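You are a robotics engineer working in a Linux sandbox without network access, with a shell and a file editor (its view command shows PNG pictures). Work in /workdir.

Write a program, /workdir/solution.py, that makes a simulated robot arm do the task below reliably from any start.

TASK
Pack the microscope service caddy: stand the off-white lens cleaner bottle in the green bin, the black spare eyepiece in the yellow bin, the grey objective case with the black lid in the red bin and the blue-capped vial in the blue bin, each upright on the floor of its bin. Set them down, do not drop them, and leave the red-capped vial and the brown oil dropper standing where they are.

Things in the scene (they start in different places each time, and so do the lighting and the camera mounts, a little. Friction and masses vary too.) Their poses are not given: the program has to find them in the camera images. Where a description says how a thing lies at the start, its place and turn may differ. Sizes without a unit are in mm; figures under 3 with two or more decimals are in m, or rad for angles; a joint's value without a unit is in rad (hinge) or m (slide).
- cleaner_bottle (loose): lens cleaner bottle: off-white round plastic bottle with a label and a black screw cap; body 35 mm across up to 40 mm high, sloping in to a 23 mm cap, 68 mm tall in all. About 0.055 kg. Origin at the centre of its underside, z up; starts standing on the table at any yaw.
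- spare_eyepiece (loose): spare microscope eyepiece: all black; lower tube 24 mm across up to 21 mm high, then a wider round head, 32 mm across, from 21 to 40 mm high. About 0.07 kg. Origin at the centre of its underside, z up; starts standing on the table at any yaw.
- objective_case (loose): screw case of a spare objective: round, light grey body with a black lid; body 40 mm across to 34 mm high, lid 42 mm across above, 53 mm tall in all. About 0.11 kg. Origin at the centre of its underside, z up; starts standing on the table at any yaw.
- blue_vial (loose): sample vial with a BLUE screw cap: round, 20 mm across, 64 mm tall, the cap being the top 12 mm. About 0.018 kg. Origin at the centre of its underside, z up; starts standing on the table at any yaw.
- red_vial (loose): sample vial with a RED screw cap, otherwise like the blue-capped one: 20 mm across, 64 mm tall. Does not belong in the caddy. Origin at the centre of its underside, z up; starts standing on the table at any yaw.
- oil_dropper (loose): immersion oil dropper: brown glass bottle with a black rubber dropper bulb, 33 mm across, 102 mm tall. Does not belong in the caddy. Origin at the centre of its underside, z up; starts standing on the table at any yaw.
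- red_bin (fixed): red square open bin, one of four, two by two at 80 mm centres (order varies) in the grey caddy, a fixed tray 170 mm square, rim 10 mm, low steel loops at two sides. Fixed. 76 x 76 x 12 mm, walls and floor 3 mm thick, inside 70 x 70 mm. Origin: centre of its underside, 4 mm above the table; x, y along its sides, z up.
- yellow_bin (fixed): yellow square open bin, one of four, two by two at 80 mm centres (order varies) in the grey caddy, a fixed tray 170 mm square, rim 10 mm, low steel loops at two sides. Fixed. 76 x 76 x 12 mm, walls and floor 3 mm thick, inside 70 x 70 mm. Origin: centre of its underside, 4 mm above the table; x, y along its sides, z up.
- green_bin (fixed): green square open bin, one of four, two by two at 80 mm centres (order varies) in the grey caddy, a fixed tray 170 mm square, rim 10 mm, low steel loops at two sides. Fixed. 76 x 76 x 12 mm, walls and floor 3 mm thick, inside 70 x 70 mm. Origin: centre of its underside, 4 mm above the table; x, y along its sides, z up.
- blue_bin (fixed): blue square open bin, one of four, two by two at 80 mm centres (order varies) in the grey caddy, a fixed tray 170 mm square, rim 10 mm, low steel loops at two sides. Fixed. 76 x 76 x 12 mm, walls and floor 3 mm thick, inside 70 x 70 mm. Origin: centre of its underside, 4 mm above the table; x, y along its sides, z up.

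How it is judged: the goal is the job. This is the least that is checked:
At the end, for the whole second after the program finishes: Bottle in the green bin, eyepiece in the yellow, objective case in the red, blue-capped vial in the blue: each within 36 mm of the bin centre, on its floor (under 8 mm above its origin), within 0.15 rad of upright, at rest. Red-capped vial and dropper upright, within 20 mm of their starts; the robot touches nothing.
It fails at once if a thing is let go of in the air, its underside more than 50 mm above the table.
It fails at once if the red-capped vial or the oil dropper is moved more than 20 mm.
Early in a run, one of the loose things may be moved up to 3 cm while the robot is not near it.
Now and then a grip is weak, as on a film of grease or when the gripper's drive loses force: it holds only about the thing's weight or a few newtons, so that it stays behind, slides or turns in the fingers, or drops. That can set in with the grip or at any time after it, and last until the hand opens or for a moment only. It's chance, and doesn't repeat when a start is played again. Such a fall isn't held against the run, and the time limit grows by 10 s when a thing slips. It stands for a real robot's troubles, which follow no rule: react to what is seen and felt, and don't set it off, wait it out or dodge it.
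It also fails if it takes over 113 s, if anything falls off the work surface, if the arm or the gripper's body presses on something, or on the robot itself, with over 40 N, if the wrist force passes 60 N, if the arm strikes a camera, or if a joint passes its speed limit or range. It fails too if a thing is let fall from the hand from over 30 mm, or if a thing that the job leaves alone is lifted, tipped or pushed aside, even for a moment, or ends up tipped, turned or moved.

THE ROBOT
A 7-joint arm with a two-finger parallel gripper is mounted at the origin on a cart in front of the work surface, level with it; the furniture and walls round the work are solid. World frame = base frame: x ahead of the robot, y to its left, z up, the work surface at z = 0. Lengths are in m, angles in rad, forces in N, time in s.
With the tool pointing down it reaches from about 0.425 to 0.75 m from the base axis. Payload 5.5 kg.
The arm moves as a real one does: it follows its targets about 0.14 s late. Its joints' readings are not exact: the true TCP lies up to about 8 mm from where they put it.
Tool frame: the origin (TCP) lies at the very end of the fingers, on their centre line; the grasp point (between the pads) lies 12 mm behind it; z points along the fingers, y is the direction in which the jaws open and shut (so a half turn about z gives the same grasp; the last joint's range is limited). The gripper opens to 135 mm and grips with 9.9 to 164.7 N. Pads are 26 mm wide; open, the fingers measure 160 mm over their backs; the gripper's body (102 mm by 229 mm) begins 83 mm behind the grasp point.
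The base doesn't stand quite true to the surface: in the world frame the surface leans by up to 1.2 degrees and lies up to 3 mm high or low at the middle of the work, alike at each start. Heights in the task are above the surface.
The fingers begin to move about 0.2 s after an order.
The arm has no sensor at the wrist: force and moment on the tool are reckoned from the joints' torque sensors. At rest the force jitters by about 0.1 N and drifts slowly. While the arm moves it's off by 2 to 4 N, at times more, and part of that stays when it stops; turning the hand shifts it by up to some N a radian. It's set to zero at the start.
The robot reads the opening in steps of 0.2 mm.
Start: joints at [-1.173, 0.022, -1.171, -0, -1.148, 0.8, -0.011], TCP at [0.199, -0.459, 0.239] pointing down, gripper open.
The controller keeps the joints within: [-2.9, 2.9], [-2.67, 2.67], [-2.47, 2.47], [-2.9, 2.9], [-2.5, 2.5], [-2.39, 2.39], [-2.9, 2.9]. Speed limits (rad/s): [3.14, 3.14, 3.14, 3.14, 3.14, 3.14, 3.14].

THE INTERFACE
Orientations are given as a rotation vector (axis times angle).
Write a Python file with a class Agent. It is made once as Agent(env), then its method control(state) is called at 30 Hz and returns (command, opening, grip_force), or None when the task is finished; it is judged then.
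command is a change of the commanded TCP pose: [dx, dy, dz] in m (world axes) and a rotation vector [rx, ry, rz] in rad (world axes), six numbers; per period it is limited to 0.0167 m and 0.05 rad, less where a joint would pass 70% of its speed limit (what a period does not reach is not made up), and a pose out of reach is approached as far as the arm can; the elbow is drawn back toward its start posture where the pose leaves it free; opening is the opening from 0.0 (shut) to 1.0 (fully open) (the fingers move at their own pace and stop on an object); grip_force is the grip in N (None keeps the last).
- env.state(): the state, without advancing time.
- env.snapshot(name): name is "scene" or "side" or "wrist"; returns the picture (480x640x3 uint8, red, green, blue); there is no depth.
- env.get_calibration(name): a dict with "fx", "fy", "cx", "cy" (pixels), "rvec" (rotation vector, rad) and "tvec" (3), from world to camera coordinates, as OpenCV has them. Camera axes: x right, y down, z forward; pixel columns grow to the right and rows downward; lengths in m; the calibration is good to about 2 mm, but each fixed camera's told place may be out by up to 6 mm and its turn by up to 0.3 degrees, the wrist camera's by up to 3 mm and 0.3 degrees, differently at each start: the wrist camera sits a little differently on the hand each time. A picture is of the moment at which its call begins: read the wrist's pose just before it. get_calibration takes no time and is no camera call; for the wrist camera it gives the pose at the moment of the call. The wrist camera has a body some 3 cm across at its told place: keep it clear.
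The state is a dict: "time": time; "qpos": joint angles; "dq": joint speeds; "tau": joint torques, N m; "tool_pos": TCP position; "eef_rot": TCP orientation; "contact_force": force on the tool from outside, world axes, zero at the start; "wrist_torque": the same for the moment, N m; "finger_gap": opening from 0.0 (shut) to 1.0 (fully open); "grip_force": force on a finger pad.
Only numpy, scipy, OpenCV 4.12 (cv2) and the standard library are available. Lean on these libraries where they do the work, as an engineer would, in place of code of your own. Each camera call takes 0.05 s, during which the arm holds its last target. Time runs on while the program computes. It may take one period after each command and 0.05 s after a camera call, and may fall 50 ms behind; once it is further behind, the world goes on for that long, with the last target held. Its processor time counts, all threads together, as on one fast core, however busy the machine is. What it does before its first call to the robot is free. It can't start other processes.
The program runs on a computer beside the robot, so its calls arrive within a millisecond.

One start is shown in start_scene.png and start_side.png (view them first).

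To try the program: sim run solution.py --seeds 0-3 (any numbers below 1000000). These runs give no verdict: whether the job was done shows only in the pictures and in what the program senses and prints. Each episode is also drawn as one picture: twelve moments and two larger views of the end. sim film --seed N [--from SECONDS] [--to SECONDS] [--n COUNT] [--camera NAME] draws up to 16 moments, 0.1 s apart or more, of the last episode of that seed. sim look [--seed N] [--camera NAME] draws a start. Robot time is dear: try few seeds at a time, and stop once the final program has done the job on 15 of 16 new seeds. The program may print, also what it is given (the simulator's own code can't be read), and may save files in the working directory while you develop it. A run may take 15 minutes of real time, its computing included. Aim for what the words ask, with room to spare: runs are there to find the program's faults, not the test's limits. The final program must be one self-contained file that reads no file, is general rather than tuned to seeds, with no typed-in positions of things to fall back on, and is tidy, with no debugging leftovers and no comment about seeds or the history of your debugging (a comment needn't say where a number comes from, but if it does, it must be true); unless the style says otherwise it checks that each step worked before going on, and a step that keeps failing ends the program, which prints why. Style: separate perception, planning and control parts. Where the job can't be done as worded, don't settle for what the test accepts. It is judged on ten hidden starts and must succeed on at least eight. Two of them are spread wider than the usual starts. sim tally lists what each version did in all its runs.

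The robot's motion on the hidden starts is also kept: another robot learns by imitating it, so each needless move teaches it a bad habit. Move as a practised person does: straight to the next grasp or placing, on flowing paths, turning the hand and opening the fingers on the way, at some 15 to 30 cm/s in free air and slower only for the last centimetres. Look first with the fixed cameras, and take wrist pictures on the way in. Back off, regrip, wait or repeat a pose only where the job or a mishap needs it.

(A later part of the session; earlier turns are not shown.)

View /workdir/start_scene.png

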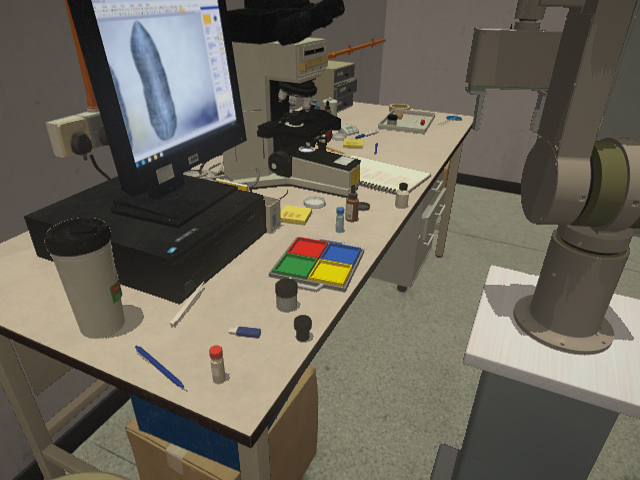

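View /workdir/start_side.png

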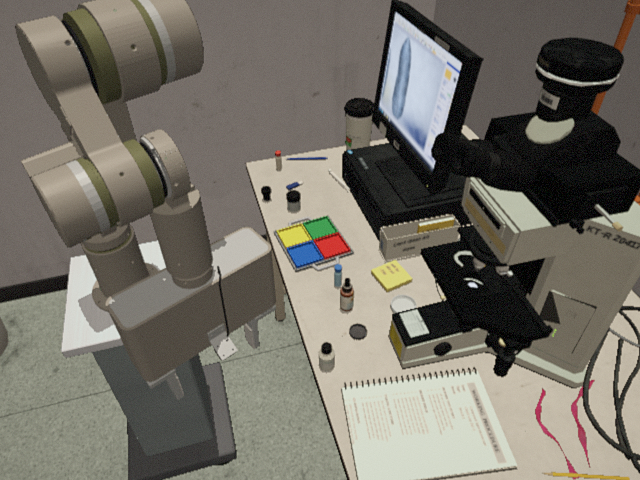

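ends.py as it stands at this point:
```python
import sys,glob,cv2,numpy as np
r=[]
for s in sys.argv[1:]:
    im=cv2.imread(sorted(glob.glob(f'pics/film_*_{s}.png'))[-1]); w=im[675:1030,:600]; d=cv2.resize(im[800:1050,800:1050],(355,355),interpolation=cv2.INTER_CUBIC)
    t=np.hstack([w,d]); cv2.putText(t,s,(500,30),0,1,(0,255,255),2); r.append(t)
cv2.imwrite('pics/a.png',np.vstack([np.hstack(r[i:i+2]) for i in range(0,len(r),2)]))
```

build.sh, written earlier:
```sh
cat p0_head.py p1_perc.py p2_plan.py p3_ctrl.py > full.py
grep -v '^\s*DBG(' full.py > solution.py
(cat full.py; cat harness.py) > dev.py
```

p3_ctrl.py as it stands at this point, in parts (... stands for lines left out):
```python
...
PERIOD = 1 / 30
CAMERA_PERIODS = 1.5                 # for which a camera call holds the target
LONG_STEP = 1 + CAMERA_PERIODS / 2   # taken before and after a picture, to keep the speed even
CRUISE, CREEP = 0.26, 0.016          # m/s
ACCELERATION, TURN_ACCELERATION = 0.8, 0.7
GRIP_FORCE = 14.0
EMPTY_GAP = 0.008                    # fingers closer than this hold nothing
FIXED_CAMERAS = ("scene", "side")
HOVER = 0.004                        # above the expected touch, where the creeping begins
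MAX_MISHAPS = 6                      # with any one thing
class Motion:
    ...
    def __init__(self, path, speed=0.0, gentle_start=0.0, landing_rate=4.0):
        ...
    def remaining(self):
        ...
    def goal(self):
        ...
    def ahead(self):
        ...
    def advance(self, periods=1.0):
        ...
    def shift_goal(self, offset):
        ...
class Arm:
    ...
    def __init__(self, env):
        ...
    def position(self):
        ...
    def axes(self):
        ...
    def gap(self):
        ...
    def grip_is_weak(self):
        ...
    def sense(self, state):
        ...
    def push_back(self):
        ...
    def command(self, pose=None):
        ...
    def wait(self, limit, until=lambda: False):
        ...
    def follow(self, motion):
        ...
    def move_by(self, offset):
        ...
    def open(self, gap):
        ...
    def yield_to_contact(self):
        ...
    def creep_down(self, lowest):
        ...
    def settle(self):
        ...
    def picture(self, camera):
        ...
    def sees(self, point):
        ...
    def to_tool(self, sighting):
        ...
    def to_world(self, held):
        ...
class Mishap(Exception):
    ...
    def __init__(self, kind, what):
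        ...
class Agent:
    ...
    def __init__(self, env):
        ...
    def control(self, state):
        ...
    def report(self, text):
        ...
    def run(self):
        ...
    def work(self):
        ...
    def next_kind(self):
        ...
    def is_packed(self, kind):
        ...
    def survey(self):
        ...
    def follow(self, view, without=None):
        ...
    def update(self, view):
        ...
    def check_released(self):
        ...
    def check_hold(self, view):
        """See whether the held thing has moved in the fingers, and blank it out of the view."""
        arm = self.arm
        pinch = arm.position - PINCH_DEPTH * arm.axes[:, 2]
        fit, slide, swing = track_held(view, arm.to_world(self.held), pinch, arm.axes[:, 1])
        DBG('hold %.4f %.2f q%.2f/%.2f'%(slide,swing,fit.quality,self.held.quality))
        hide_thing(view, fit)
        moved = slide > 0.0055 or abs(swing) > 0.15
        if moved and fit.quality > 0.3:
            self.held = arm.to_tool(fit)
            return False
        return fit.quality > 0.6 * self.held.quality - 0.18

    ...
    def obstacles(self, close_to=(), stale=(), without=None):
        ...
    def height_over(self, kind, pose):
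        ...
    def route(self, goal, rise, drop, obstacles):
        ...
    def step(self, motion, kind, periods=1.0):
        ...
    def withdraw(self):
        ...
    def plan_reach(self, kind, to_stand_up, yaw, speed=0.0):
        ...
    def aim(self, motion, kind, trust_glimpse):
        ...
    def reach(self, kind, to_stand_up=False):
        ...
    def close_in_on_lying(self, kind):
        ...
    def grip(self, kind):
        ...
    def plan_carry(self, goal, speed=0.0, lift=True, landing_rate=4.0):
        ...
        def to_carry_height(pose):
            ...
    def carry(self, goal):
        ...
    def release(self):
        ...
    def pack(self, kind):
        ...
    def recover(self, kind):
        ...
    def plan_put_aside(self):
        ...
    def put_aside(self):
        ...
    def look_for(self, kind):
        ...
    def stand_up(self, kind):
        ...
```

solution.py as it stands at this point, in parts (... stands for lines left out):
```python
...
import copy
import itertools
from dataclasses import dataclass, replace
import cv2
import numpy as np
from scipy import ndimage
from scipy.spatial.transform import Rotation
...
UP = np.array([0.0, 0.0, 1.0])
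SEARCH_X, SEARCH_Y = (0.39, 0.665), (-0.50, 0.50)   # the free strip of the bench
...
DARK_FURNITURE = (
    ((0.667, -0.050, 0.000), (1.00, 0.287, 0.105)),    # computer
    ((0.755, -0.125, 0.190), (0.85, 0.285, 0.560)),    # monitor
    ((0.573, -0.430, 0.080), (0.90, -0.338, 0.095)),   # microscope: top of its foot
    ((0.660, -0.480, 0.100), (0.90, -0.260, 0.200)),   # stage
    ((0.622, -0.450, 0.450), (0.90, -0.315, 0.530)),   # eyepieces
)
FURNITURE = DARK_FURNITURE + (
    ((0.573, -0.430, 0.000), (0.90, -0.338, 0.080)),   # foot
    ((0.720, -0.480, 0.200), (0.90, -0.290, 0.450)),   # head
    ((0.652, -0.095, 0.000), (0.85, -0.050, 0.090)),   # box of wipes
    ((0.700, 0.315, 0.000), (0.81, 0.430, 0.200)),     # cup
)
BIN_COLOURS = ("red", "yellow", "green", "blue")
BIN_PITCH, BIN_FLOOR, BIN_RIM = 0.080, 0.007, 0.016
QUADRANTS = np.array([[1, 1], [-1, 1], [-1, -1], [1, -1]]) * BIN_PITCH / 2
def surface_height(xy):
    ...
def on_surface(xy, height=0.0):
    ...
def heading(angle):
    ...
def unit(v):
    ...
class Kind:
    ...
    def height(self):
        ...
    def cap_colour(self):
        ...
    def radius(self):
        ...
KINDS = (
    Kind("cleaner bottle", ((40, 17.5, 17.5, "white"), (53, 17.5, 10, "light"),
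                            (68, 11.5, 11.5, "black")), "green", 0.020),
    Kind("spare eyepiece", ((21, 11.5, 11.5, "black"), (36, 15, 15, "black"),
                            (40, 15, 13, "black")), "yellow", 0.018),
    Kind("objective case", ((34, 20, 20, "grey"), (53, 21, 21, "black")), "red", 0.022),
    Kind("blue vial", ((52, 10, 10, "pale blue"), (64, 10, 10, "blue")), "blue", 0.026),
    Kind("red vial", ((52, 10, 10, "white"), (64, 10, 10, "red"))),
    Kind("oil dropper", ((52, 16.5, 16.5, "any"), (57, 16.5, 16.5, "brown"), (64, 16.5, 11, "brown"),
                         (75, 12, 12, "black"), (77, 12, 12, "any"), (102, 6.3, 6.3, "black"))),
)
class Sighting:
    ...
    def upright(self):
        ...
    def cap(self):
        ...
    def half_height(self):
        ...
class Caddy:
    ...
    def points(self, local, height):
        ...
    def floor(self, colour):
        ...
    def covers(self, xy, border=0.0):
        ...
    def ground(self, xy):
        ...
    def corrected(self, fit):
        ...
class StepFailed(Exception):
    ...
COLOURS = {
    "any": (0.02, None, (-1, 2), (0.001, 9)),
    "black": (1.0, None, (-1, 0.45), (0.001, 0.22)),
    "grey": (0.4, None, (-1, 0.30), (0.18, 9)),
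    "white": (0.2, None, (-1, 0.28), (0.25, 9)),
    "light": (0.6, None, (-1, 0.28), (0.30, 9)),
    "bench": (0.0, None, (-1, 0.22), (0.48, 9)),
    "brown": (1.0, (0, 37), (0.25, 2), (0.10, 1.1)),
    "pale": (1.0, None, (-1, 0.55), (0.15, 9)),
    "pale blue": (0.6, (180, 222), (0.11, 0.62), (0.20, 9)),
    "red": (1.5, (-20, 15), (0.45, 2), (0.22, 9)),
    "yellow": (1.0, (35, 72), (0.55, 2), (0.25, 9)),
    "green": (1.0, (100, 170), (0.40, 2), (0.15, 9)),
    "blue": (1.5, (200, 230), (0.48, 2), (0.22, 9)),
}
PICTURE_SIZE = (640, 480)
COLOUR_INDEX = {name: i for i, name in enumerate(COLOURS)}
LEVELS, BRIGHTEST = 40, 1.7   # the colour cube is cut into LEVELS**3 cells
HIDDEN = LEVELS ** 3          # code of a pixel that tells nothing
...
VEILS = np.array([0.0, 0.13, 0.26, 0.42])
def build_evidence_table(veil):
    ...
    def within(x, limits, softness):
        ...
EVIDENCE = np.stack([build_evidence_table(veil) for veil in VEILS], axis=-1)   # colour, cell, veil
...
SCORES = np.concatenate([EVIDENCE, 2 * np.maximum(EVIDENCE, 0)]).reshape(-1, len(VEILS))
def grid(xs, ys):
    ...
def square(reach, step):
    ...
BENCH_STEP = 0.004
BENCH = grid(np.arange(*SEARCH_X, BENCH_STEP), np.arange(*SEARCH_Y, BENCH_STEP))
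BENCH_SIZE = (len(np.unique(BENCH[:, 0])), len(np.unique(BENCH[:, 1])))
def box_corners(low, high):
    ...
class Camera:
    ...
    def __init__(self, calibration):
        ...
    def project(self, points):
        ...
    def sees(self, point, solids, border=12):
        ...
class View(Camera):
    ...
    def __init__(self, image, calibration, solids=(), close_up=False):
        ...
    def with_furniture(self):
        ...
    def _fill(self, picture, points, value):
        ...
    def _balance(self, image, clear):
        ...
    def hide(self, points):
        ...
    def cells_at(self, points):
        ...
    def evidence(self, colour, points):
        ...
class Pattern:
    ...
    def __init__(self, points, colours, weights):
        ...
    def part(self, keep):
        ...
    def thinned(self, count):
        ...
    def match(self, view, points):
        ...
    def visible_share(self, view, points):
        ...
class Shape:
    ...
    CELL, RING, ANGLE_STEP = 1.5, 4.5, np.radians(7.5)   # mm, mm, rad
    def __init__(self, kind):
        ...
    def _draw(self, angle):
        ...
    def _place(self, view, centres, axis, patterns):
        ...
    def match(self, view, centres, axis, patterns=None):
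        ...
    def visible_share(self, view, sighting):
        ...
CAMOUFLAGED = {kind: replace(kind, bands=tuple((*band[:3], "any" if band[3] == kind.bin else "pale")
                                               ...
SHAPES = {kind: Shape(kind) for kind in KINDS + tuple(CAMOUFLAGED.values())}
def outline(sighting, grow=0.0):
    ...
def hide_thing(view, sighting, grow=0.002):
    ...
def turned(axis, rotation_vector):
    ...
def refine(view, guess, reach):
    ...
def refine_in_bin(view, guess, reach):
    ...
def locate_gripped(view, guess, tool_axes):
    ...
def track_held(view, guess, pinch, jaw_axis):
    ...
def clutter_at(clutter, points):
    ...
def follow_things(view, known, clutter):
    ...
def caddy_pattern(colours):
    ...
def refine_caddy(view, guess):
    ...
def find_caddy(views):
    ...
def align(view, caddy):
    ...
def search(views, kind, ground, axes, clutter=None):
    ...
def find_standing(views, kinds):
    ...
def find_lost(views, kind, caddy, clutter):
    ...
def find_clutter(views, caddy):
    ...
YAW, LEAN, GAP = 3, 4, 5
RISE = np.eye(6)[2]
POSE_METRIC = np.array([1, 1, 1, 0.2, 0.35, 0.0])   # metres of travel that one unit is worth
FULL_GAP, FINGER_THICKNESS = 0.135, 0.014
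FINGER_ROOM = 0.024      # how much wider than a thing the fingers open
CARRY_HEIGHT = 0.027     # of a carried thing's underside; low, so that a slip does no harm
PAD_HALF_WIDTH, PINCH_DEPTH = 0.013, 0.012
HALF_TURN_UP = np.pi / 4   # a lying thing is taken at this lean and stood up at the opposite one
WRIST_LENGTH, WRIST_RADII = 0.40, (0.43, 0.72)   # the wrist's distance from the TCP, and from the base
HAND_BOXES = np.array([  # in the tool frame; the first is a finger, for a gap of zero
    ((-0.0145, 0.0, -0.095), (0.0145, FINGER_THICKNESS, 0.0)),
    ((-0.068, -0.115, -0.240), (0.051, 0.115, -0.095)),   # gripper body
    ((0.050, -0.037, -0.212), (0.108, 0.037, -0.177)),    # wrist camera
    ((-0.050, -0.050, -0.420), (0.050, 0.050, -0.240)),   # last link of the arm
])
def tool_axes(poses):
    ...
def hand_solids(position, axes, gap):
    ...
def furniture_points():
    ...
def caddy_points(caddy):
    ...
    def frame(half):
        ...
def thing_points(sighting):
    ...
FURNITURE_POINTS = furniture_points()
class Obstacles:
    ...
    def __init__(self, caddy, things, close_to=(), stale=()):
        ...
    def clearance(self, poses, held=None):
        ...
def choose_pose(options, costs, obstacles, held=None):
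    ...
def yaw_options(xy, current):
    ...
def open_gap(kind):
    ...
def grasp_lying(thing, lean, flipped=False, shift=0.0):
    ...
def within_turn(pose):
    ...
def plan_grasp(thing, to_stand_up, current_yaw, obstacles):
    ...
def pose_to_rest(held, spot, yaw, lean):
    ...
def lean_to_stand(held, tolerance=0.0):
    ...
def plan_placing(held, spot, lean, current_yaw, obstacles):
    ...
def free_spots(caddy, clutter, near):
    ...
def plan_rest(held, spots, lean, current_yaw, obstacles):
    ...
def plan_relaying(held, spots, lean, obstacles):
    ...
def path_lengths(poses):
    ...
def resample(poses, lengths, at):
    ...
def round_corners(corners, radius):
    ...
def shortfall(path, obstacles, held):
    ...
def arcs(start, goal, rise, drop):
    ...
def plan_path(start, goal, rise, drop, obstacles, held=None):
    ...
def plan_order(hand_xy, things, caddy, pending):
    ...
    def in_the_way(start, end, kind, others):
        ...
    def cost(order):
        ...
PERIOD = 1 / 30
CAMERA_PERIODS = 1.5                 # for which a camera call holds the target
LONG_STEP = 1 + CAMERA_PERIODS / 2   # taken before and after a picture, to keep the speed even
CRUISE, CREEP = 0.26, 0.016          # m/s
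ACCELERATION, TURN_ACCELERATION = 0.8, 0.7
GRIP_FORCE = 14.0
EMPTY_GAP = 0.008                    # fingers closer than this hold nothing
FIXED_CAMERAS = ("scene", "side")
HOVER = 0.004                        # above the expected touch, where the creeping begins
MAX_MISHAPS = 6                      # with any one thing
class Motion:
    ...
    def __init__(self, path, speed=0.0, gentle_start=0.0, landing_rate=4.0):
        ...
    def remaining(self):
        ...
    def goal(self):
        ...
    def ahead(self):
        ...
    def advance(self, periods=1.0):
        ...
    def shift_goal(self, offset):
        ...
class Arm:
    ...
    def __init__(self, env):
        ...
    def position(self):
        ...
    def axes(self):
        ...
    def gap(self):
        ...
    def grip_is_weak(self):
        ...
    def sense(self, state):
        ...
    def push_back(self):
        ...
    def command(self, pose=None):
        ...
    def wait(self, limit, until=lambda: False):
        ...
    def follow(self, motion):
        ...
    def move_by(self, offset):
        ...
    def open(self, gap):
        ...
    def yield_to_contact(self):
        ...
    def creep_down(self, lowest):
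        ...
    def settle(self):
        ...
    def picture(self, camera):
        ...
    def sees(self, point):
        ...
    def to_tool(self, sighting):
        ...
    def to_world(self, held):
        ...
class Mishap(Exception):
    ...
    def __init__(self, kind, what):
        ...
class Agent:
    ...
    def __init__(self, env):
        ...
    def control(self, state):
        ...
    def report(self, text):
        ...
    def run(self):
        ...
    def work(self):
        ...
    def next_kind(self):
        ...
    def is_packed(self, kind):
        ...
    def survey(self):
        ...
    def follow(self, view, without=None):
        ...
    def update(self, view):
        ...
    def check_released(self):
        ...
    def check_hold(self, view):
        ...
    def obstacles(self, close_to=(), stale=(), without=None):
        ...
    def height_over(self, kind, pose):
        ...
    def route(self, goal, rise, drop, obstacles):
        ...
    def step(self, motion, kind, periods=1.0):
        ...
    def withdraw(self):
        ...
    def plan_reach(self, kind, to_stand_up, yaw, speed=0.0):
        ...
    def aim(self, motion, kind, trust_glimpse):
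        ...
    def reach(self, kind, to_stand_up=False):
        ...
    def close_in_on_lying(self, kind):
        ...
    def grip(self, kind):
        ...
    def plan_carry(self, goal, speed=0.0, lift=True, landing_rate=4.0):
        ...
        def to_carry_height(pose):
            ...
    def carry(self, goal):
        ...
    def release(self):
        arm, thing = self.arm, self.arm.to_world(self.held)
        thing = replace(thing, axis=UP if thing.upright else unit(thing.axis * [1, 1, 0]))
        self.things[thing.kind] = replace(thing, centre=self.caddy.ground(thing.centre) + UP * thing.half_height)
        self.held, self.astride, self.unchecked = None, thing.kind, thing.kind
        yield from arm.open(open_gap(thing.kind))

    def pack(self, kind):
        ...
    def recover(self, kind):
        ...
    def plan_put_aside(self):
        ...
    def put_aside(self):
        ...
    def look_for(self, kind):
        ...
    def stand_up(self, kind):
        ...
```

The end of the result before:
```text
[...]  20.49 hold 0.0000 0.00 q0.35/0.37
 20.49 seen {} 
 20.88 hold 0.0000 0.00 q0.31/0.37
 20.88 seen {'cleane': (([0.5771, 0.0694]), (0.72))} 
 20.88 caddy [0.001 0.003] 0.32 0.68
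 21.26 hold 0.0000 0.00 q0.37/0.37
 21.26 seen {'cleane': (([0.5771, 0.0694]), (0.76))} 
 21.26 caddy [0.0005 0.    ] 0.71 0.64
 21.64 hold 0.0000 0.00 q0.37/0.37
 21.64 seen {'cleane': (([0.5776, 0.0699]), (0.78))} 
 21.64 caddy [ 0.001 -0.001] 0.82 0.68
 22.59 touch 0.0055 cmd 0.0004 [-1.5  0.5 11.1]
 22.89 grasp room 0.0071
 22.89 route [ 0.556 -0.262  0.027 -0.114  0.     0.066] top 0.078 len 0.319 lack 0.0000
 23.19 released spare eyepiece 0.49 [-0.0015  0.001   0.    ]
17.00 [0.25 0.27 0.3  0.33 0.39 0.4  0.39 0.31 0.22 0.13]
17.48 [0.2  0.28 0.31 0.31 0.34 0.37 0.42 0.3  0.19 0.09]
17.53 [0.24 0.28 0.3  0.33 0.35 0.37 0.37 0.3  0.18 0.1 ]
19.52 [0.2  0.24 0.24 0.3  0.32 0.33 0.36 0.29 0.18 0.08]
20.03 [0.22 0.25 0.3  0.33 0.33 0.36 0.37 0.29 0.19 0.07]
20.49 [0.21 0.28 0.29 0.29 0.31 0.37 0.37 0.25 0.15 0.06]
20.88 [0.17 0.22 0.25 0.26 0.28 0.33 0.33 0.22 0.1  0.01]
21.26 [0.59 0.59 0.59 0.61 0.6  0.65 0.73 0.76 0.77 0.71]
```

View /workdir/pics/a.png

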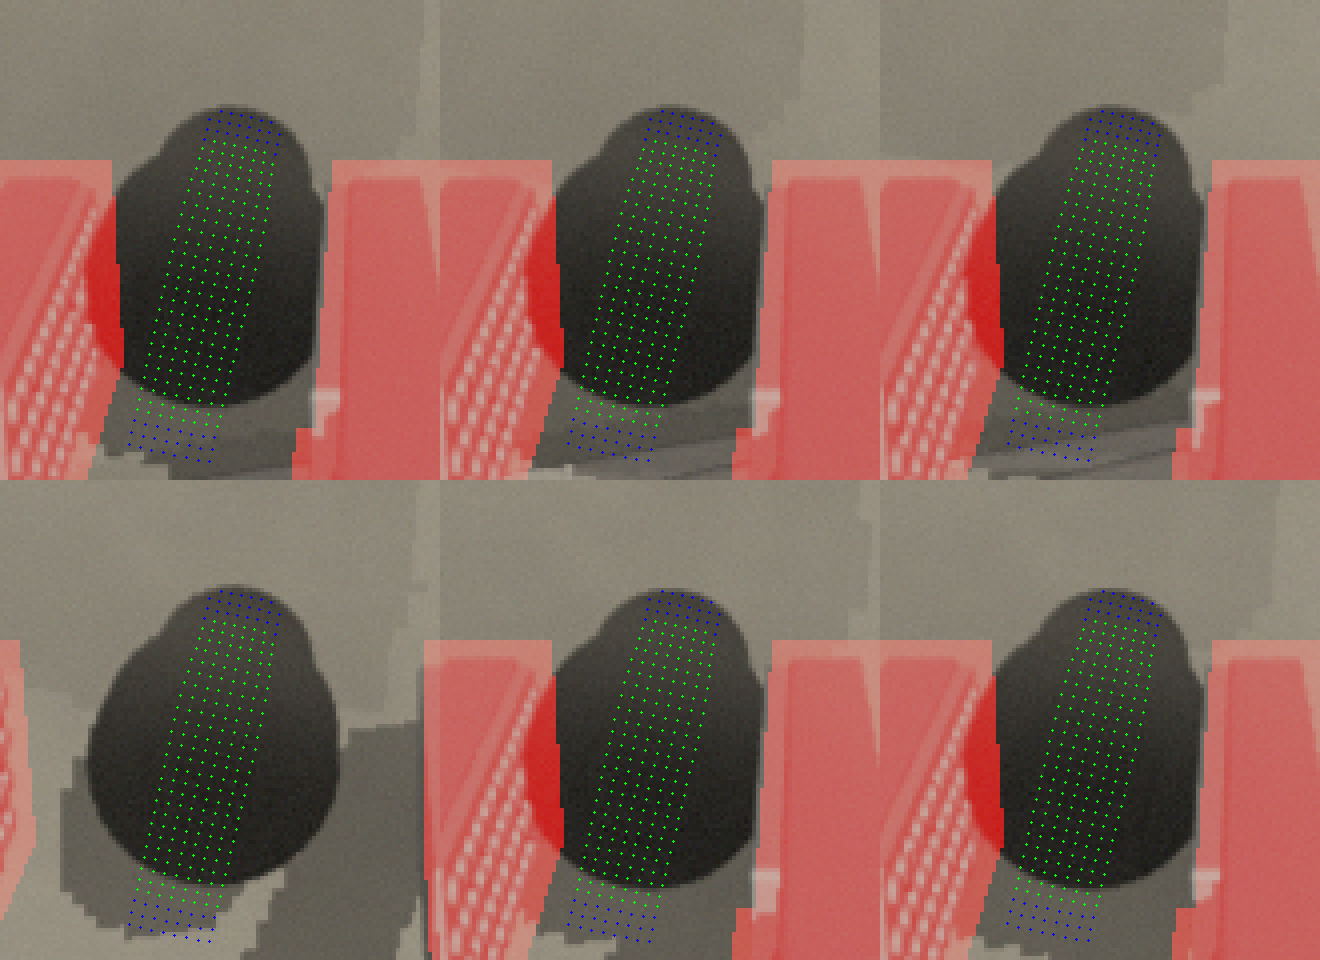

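```bash
cd /workdir && sed -i 's/if moved and fit.quality > 0.3:/if moved and fit.quality > 0.5:/' p3_ctrl.py && sh build.sh && (cat dev.py; echo "NAMES=('blue vial',)"; cat topple.py) > devtop.py && sim run devtop.py --seeds 12 && (cat dev.py; echo "NAMES=('spare eyepiece',)"; cat topple.py) > devtop.py && sim run devtop.py --seeds 14
```

```text
seed 12: ran (62.64 s, 1.44 s of it while the program computed)
  peaks (forces smoothed over 0.04 s; joint_speed as a share of its limit): {'wrist_N': 25.37, 'joint_speed': 0.41}
  printed:
      7.95 s  spare eyepiece: the grip is failing: 30 mm, 4.9 N
     35.29 s  blue vial: TOPPLED
     42.51 s  blue vial: the hand has met with something
     61.23 s  all four things stand in their bins
    log b99972
seed 12 drawn, picture: /workdir/pics/film_81_12.png
1 run
seed 14: ran (53.23 s, 1.28 s of it while the program computed)
  peaks (forces smoothed over 0.04 s; joint_speed as a share of its limit): {'wrist_N': 23.15, 'joint_speed': 0.41}
  printed:
     21.91 s  spare eyepiece: TOPPLED
     51.88 s  all four things stand in their bins
    log 31a57d
seed 14 drawn, picture: /workdir/pics/film_82_14.png
1 run
```

```bash
cd /workdir && awk '$1>35 && $1<50' runs/b99972.txt | grep -v -E "seen|caddy" | cut -c1-130; python3 - <<'E'
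import pickle,numpy as np
np.set_printoptions(precision=4,suppress=True)
L=pickle.load(open('runs/b99972.pkl','rb'))
for st,c in L['log']:
    if 41.7<st['time']<42.8: print('%.2f'%st['time'],np.array(st['tool_pos']),c,np.round(st['contact_force'],1),round(st['finger_gap']*135,1))
E
python3 ends.py 12 14
```

View /workdir/pics/a.png

```text
 35.29 REPORT blue vial: TOPPLED
 35.29 route [0.476 0.348 0.14  0.7   0.    0.044] top 0.140 len 0.233 lack 0.0000
 37.33 found [0.4396 0.3151 0.0121] [0.15 0.99 0.  ] 0.77
 37.33 grasp room 0.0105
 37.33 route [0.44  0.321 0.01  1.422 0.    0.044] top 0.140 len 0.208 lack 0.0000
 39.29 close in 0.85 [0.    0.001 0.   ]
 39.77 touch -0.0002 cmd -0.0029 [-0.2  0.1 -0.6]
 40.24 grip gap 0.0193 f 14.0 [ 0.0007 -0.0012 -0.0019]
 40.24 held [ 0.004  -0.0021 -0.0071] [-1. -0.  0.] 0.85
 40.24 route [0.435 0.319 0.009 1.833 0.    0.019] top 0.032 len 0.119 lack 0.0000
 40.73 hold 0.0000 0.00 q0.84/0.85
 41.11 hold 0.0000 0.00 q0.85/0.85
 41.92 touch 0.0059 cmd 0.0025 [-3.3 -2.3 18.8]
 42.42 released blue vial 0.87 [-0.0005  0.      0.    ]
 42.42 grasp room 0.02
 42.42 route [0.438 0.313 0.019 1.833 0.785 0.044] top 0.029 len 0.282 lack 0.0000
 42.51 REPORT blue vial: the hand has met with something
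 42.51 route [0.476 0.348 0.14  0.7   0.    0.044] top 0.140 len 0.313 lack 0.0000
 44.88 found [0.4361 0.3137 0.0121] [-0.25  0.97  0.  ] 0.8
 44.88 grasp room 0.02
 44.88 route [0.437 0.311 0.019 1.822 0.785 0.044] top 0.140 len 0.395 lack 0.0000
 47.38 close in 0.7 [-0.0005  0.      0.    ]
 47.90 touch -0.0005 cmd -0.0035 [-0.2  0.2  0.4]
 48.37 grip gap 0.0193 f 13.8 [ 0.0002 -0.0011 -0.0016]
 48.37 held [-0.0023 -0.0045  0.0006] [-0.71  0.   -0.71] 0.78
 48.37 route [ 0.437  0.321  0.037 -0.273 -0.785  0.019] top 0.063 len 1.011 lack 0.0000
 48.83 hold 0.0000 0.00 q0.78/0.78
 49.22 hold 0.0000 0.00 q0.78/0.78
 49.60 hold 0.0000 0.00 q0.78/0.78
 49.98 hold 0.0000 0.00 q0.78/0.78
41.73 [0.435  0.3191 0.0091] [0.4349 0.3193 0.0042 1.8326 0.     0.0193] [0.3 1.3 0.3] 19.3
41.76 [0.435  0.3191 0.0082] [0.4349 0.3193 0.0037 1.8326 0.     0.0193] [0.3 1.5 0.4] 19.3
41.79 [0.435  0.3191 0.0074] [0.4349 0.3193 0.0031 1.8326 0.     0.0193] [-0.4  1.6  0.1] 19.3
41.83 [0.4349 0.3191 0.0067] [0.4349 0.3193 0.0026 1.8326 0.     0.0193] [-0.7  1.1  0.3] 19.3
41.86 [0.4349 0.3191 0.006 ] [0.4349 0.3193 0.0021 1.8326 0.     0.0193] [-0.4  1.2  0.3] 19.3
41.89 [0.4349 0.3191 0.0053] [0.4349 0.3193 0.0015 1.8326 0.     0.0193] [-0.3  1.1  0.2] 19.3
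41.92 [0.4349 0.3191 0.0049] [0.4349 0.3193 0.0049 1.8326 0.     0.0193] [-3.2 -0.8 19. ] 19.3
41.96 [0.4351 0.3192 0.0049] [0.4349 0.3193 0.0049 1.8326 0.     0.044 ] [-2.4 -1.2 20.3] 19.3
41.99 [0.4352 0.3193 0.0049] [0.4349 0.3193 0.0049 1.8326 0.     0.044 ] [-1.  -1.  18.6] 19.3
42.02 [0.4352 0.3193 0.0049] [0.4349 0.3193 0.0049 1.8326 0.     0.044 ] [-1.4 -1.2 18.7] 19.3
42.06 [0.4352 0.3193 0.0049] [0.4349 0.3193 0.0049 1.8326 0.     0.044 ] [-1.3 -1.1 18.7] 19.3
42.09 [0.4352 0.3193 0.0049] [0.4349 0.3193 0.0049 1.8326 0.     0.044 ] [-1.2 -1.1 18.6] 19.3
42.12 [0.4352 0.3193 0.0049] [0.4349 0.3193 0.0049 1.8326 0.     0.044 ] [-1.4 -1.1 18.6] 19.3
42.16 [0.4352 0.3193 0.0049] [0.4349 0.3193 0.0049 1.8326 0.     0.044 ] [-1.3 -1.  18.8] 19.3
42.19 [0.4356 0.3195 0.0049] [0.4349 0.3193 0.0049 1.8326 0.     0.044 ] [3.  2.4 3.5] 21.5
42.23 [0.4359 0.3198 0.005 ] [0.4349 0.3193 0.0049 1.8326 0.     0.044 ] [-0.2  0.1  4. ] 26.0
42.26 [0.4362 0.3201 0.005 ] [0.4349 0.3193 0.0049 1.8326 0.     0.044 ] [-2.3 -2.9  4. ] 31.6
42.29 [0.4366 0.3205 0.005 ] [0.4349 0.3193 0.0049 1.8326 0.     0.044 ] [-3.  -4.3  6.2] 37.3
42.33 [0.4367 0.3206 0.005 ] [0.4349 0.3193 0.0049 1.8326 0.     0.044 ] [-4.  -3.5 10.1] 40.8
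42.36 [0.4368 0.3207 0.005 ] [0.4349 0.3193 0.0049 1.8326 0.     0.044 ] [ 1.  -2.  18.8] 42.4
42.39 [0.4369 0.3208 0.005 ] [0.4349 0.3193 0.0049 1.8326 0.     0.044 ] [10.2 -0.2 24.4] 43.2
42.42 [0.437  0.3208 0.005 ] [0.437  0.3208 0.005  1.8326 0.     0.044 ] [ 9.3 -0.4 19.7] 43.6
42.51 [0.4371 0.3208 0.0051] [0.437  0.3208 0.0059 1.8326 0.     0.0438] [10.5  0.9 12.6] 43.8
42.54 [0.4371 0.3208 0.0051] [0.437  0.3208 0.0077 1.8326 0.     0.0438] [10.5  0.9 12.6] 43.8
42.58 [0.4371 0.3208 0.005 ] [0.437  0.3208 0.0104 1.8326 0.     0.0438] [ 5.3 -3.  30.3] 43.8
42.61 [0.4372 0.3209 0.005 ] [0.437  0.3208 0.0139 1.8326 0.     0.0438] [ 0.4 -6.9 27.2] 44.0
42.64 [0.4372 0.3209 0.005 ] [0.437  0.3208 0.0184 1.8326 0.     0.0438] [-0.8 -8.  14.7] 44.0
42.67 [0.4373 0.3212 0.0053] [0.437  0.3208 0.0237 1.8326 0.     0.0438] [-0.7  2.  -0.4] 44.0
42.71 [0.4379 0.3215 0.0062] [0.437  0.3208 0.0299 1.8326 0.     0.0438] [ 0.4  0.7 -0.4] 44.0
42.74 [0.4382 0.3217 0.008 ] [0.437  0.3208 0.037  1.8326 0.     0.0438] [ 1.   0.6 -0. ] 43.8
42.77 [0.4378 0.3215 0.0105] [0.437  0.3208 0.045  1.8324 0.     0.0438] [-0.4  2.  -0.5] 43.8
```

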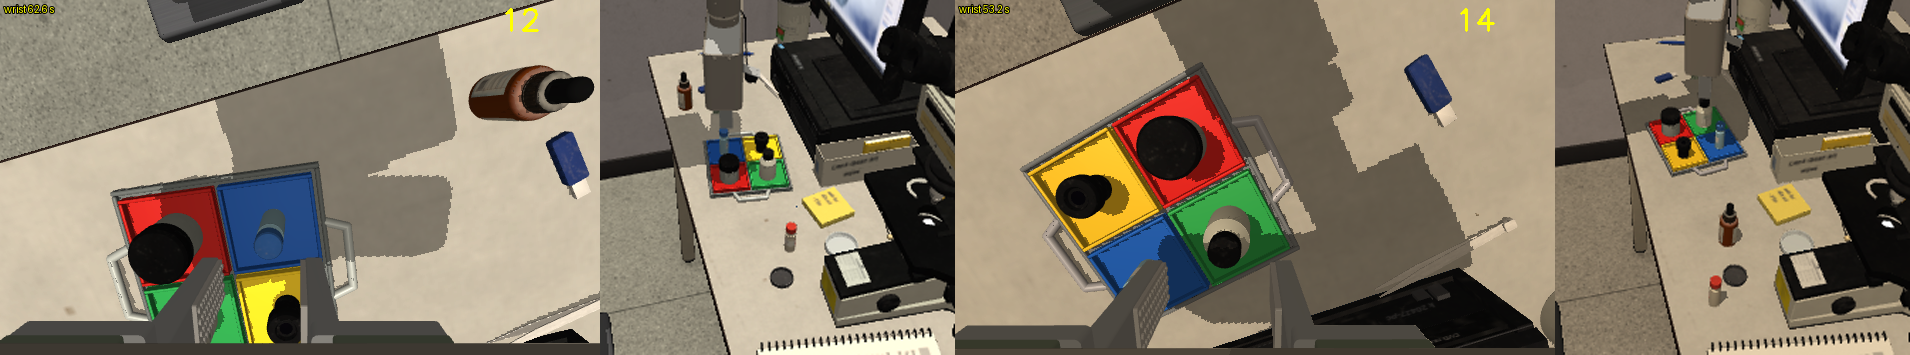

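```bash
cd /workdir && python3 - <<'E'
def sub(f,a,b):
    s=open(f).read(); assert s.count(a)==1,(f,a,s.count(a)); open(f,'w').write(s.replace(a,b))
sub('p3_ctrl.py','''thing.kind, thing.kind
        yield from arm.open''','''thing.kind, thing.kind
        if not thing.upright:   # the fingertips are at the bench, and would drag as they open
            yield arm.command(arm.pose + 0.002 * RISE)
        yield from arm.open''')
E
sh build.sh; md5sum solution.py; sim run solution.py --seeds 110-117 | grep -v -E "drawn|printed"; python3 ends.py 110 111 112 113 114 115 116 117
```

View /workdir/pics/a.png

```text
90719489581bbf1430d433044a968716  solution.py
seed 110: ran (28.78 s, 0.13 s of it while the program computed)
  peaks (forces smoothed over 0.04 s; joint_speed as a share of its limit): {'wrist_N': 22.65, 'joint_speed': 0.2}
      2.70 s  spare eyepiece: the grip is failing: 30 mm, 7.7 N
     10.55 s  blue vial: the grip is failing: 19 mm, 7.7 N
     27.43 s  all four things stand in their bins
seed 111: ran (22.53 s, 0.17 s of it while the program computed)
  peaks (forces smoothed over 0.04 s; joint_speed as a share of its limit): {'wrist_N': 22.22, 'joint_speed': 0.38}
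     21.18 s  all four things stand in their bins
seed 112: ran (23.81 s, 0.12 s of it while the program computed)
  peaks (forces smoothed over 0.04 s; joint_speed as a share of its limit): {'wrist_N': 20.45, 'joint_speed': 0.19}
     22.46 s  all four things stand in their bins
seed 113: ran (23.87 s, 0.29 s of it while the program computed)
  peaks (forces smoothed over 0.04 s; joint_speed as a share of its limit): {'wrist_N': 22.95, 'joint_speed': 0.2}
     22.52 s  all four things stand in their bins
seed 114: ran (24.87 s, 0.17 s of it while the program computed)
  peaks (forces smoothed over 0.04 s; joint_speed as a share of its limit): {'wrist_N': 24.34, 'joint_speed': 0.39}
     23.52 s  all four things stand in their bins
seed 115: ran (26.29 s, 0.38 s of it while the program computed)
  peaks (forces smoothed over 0.04 s; joint_speed as a share of its limit): {'wrist_N': 20.29, 'joint_speed': 0.23}
     24.94 s  all four things stand in their bins
seed 116: ran (23.73 s, 0.33 s of it while the program computed)
  peaks (forces smoothed over 0.04 s; joint_speed as a share of its limit): {'wrist_N': 17.85, 'joint_speed': 0.19}
     22.38 s  all four things stand in their bins
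seed 117: ran (23.17 s, 0.14 s of it while the program computed)
  peaks (forces smoothed over 0.04 s; joint_speed as a share of its limit): {'wrist_N': 24.02, 'joint_speed': 0.27}
     21.82 s  all four things stand in their bins
8 run
```

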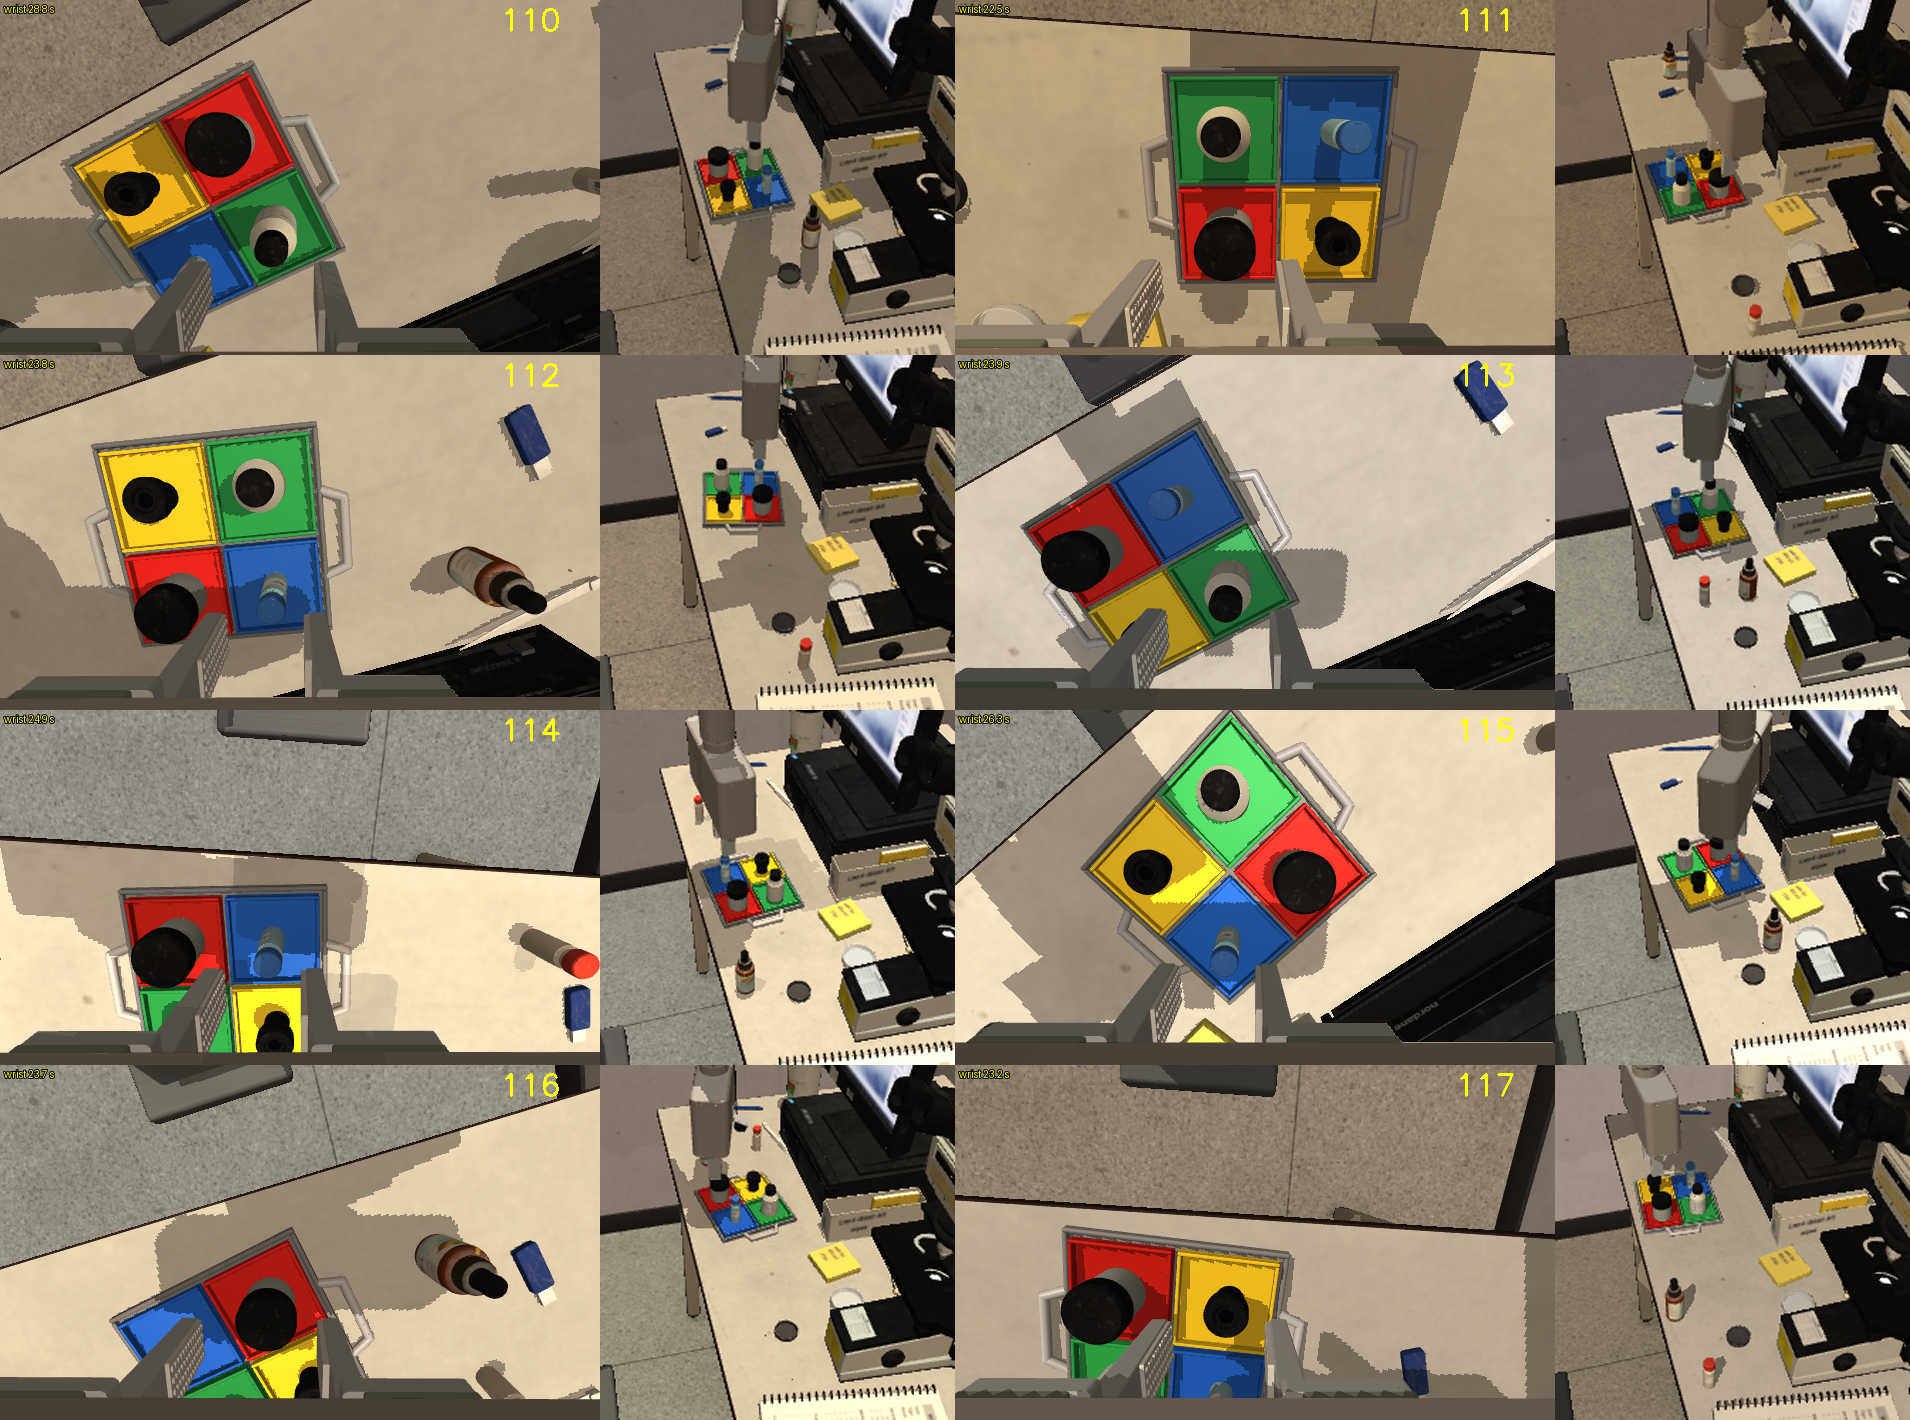

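```bash
cd /workdir && sim run solution.py --seeds 118-125 | grep -v -E "drawn|printed"; python3 ends.py 118 119 120 121 122 123 124 125; sim tally | tail -8
```

View /workdir/pics/a.png

```text
seed 118: ran (22.2 s, 0.15 s of it while the program computed)
  peaks (forces smoothed over 0.04 s; joint_speed as a share of its limit): {'wrist_N': 25.57, 'joint_speed': 0.24}
     20.85 s  all four things stand in their bins
seed 119: ran (24.89 s, 0.14 s of it while the program computed)
  peaks (forces smoothed over 0.04 s; joint_speed as a share of its limit): {'wrist_N': 21.56, 'joint_speed': 0.19}
     12.16 s  blue vial: the grip is failing: 19 mm, 5.7 N
     23.54 s  all four things stand in their bins
seed 120: ran (25.54 s, 0.24 s of it while the program computed)
  peaks (forces smoothed over 0.04 s; joint_speed as a share of its limit): {'wrist_N': 25.49, 'joint_speed': 0.19}
     24.19 s  all four things stand in their bins
seed 121: ran (24.05 s, 0.17 s of it while the program computed)
  peaks (forces smoothed over 0.04 s; joint_speed as a share of its limit): {'wrist_N': 18.85, 'joint_speed': 0.28}
     22.70 s  all four things stand in their bins
seed 122: ran (23.0 s, 0.13 s of it while the program computed)
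  peaks (forces smoothed over 0.04 s; joint_speed as a share of its limit): {'wrist_N': 20.23, 'joint_speed': 0.23}
     21.65 s  all four things stand in their bins
seed 123: ran (23.99 s, 0.29 s of it while the program computed)
  peaks (forces smoothed over 0.04 s; joint_speed as a share of its limit): {'wrist_N': 18.39, 'joint_speed': 0.2}
     22.64 s  all four things stand in their bins
seed 124: ran (25.9 s, 0.23 s of it while the program computed)
  peaks (forces smoothed over 0.04 s; joint_speed as a share of its limit): {'wrist_N': 24.89, 'joint_speed': 0.25}
     24.55 s  all four things stand in their bins
seed 125: ran (24.96 s, 0.31 s of it while the program computed)
  peaks (forces smoothed over 0.04 s; joint_speed as a share of its limit): {'wrist_N': 20.61, 'joint_speed': 0.2}
     23.61 s  all four things stand in their bins
8 run
version 19, dev.py: 3 runs, on seeds 24-26; peak wrist force 25 N, highest fall 0 mm, largest shift of a thing to be left alone 0 mm
version 20, dev.py: 6 runs, on seeds 25,28-32; peak wrist force 26 N, highest fall 0 mm, largest shift of a thing to be left alone 0 mm
version 21, solution.py: 10 runs, on seeds 100-109; peak wrist force 26 N, highest fall 0 mm, largest shift of a thing to be left alone 0 mm
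version 22, dev.py: 1 runs, on seeds 106; peak wrist force 21 N, highest fall 0 mm, largest shift of a thing to be left alone 0 mm
version 23, dev.py: 1 runs, on seeds 106; peak wrist force 22 N, highest fall 0 mm, largest shift of a thing to be left alone 0 mm
version 24, devtop.py: 1 runs, on seeds 12; peak wrist force 25 N, highest fall 0 mm, largest shift of a thing to be left alone 0 mm
version 25, devtop.py: 1 runs, on seeds 14; peak wrist force 23 N, highest fall 0 mm, largest shift of a thing to be left alone 0 mm
version 26, solution.py as it stands: 16 runs, on seeds 110-125; peak wrist force 26 N, highest fall 0 mm, largest shift of a thing to be left alone 0 mm
```

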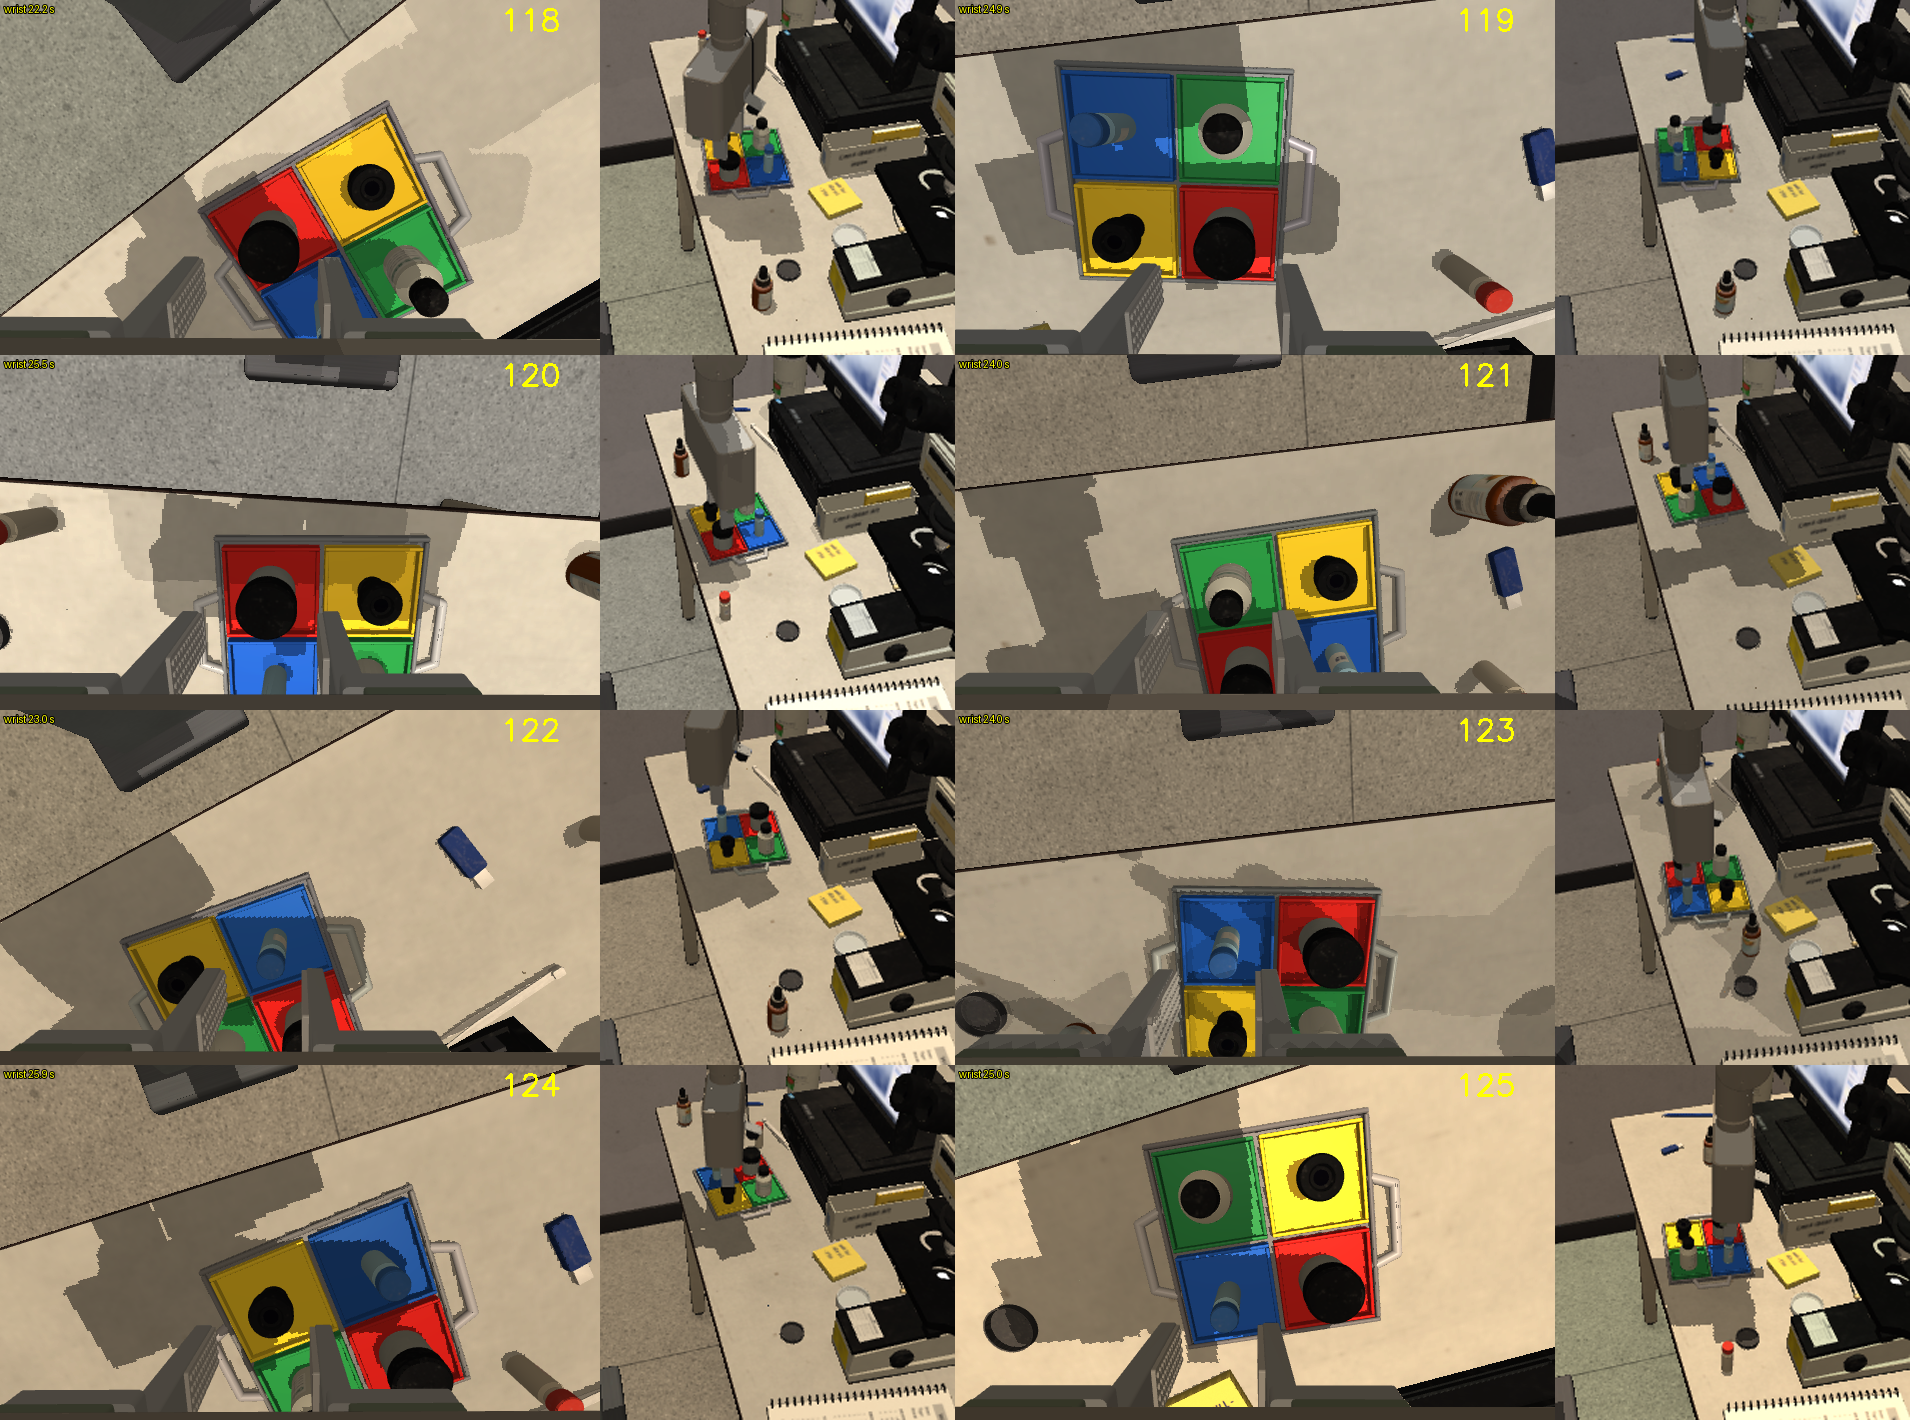

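```bash
cd /workdir && md5sum solution.py; wc -l solution.py; grep -n -i -E "DBG|seed|pickle|[^._a-z]open\(|debug|^import|^from" solution.py; awk 'length>120' solution.py; sim tally | head -12
```

```text
90719489581bbf1430d433044a968716  solution.py
1545 solution.py
7:import copy
8:import itertools
9:from dataclasses import dataclass, replace
11:import cv2
12:import numpy as np
13:from scipy import ndimage
14:from scipy.spatial.transform import Rotation
1075:    def open(self, gap):
versions 1-14: 48 runs
version 15, devtop.py: 1 runs, on seeds 15; peak wrist force 23 N, highest fall 0 mm, largest shift of a thing to be left alone 0 mm
version 16, devtop.py: 1 runs, on seeds 14; peak wrist force 23 N, highest fall 0 mm, largest shift of a thing to be left alone 0 mm
version 17, devtop.py: 1 runs, on seeds 15; peak wrist force 20 N, highest fall 0 mm, largest shift of a thing to be left alone 0 mm
version 18, dev.py: 8 runs, on seeds 20-27; peak wrist force 28 N, highest fall 0 mm, largest shift of a thing to be left alone 0 mm
version 19, dev.py: 3 runs, on seeds 24-26; peak wrist force 25 N, highest fall 0 mm, largest shift of a thing to be left alone 0 mm
version 20, dev.py: 6 runs, on seeds 25,28-32; peak wrist force 26 N, highest fall 0 mm, largest shift of a thing to be left alone 0 mm
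version 21, solution.py: 10 runs, on seeds 100-109; peak wrist force 26 N, highest fall 0 mm, largest shift of a thing to be left alone 0 mm
version 22, dev.py: 1 runs, on seeds 106; peak wrist force 21 N, highest fall 0 mm, largest shift of a thing to be left alone 0 mm
version 23, dev.py: 1 runs, on seeds 106; peak wrist force 22 N, highest fall 0 mm, largest shift of a thing to be left alone 0 mm
version 24, devtop.py: 1 runs, on seeds 12; peak wrist force 25 N, highest fall 0 mm, largest shift of a thing to be left alone 0 mm
version 25, devtop.py: 1 runs, on seeds 14; peak wrist force 23 N, highest fall 0 mm, largest shift of a thing to be left alone 0 mm
```

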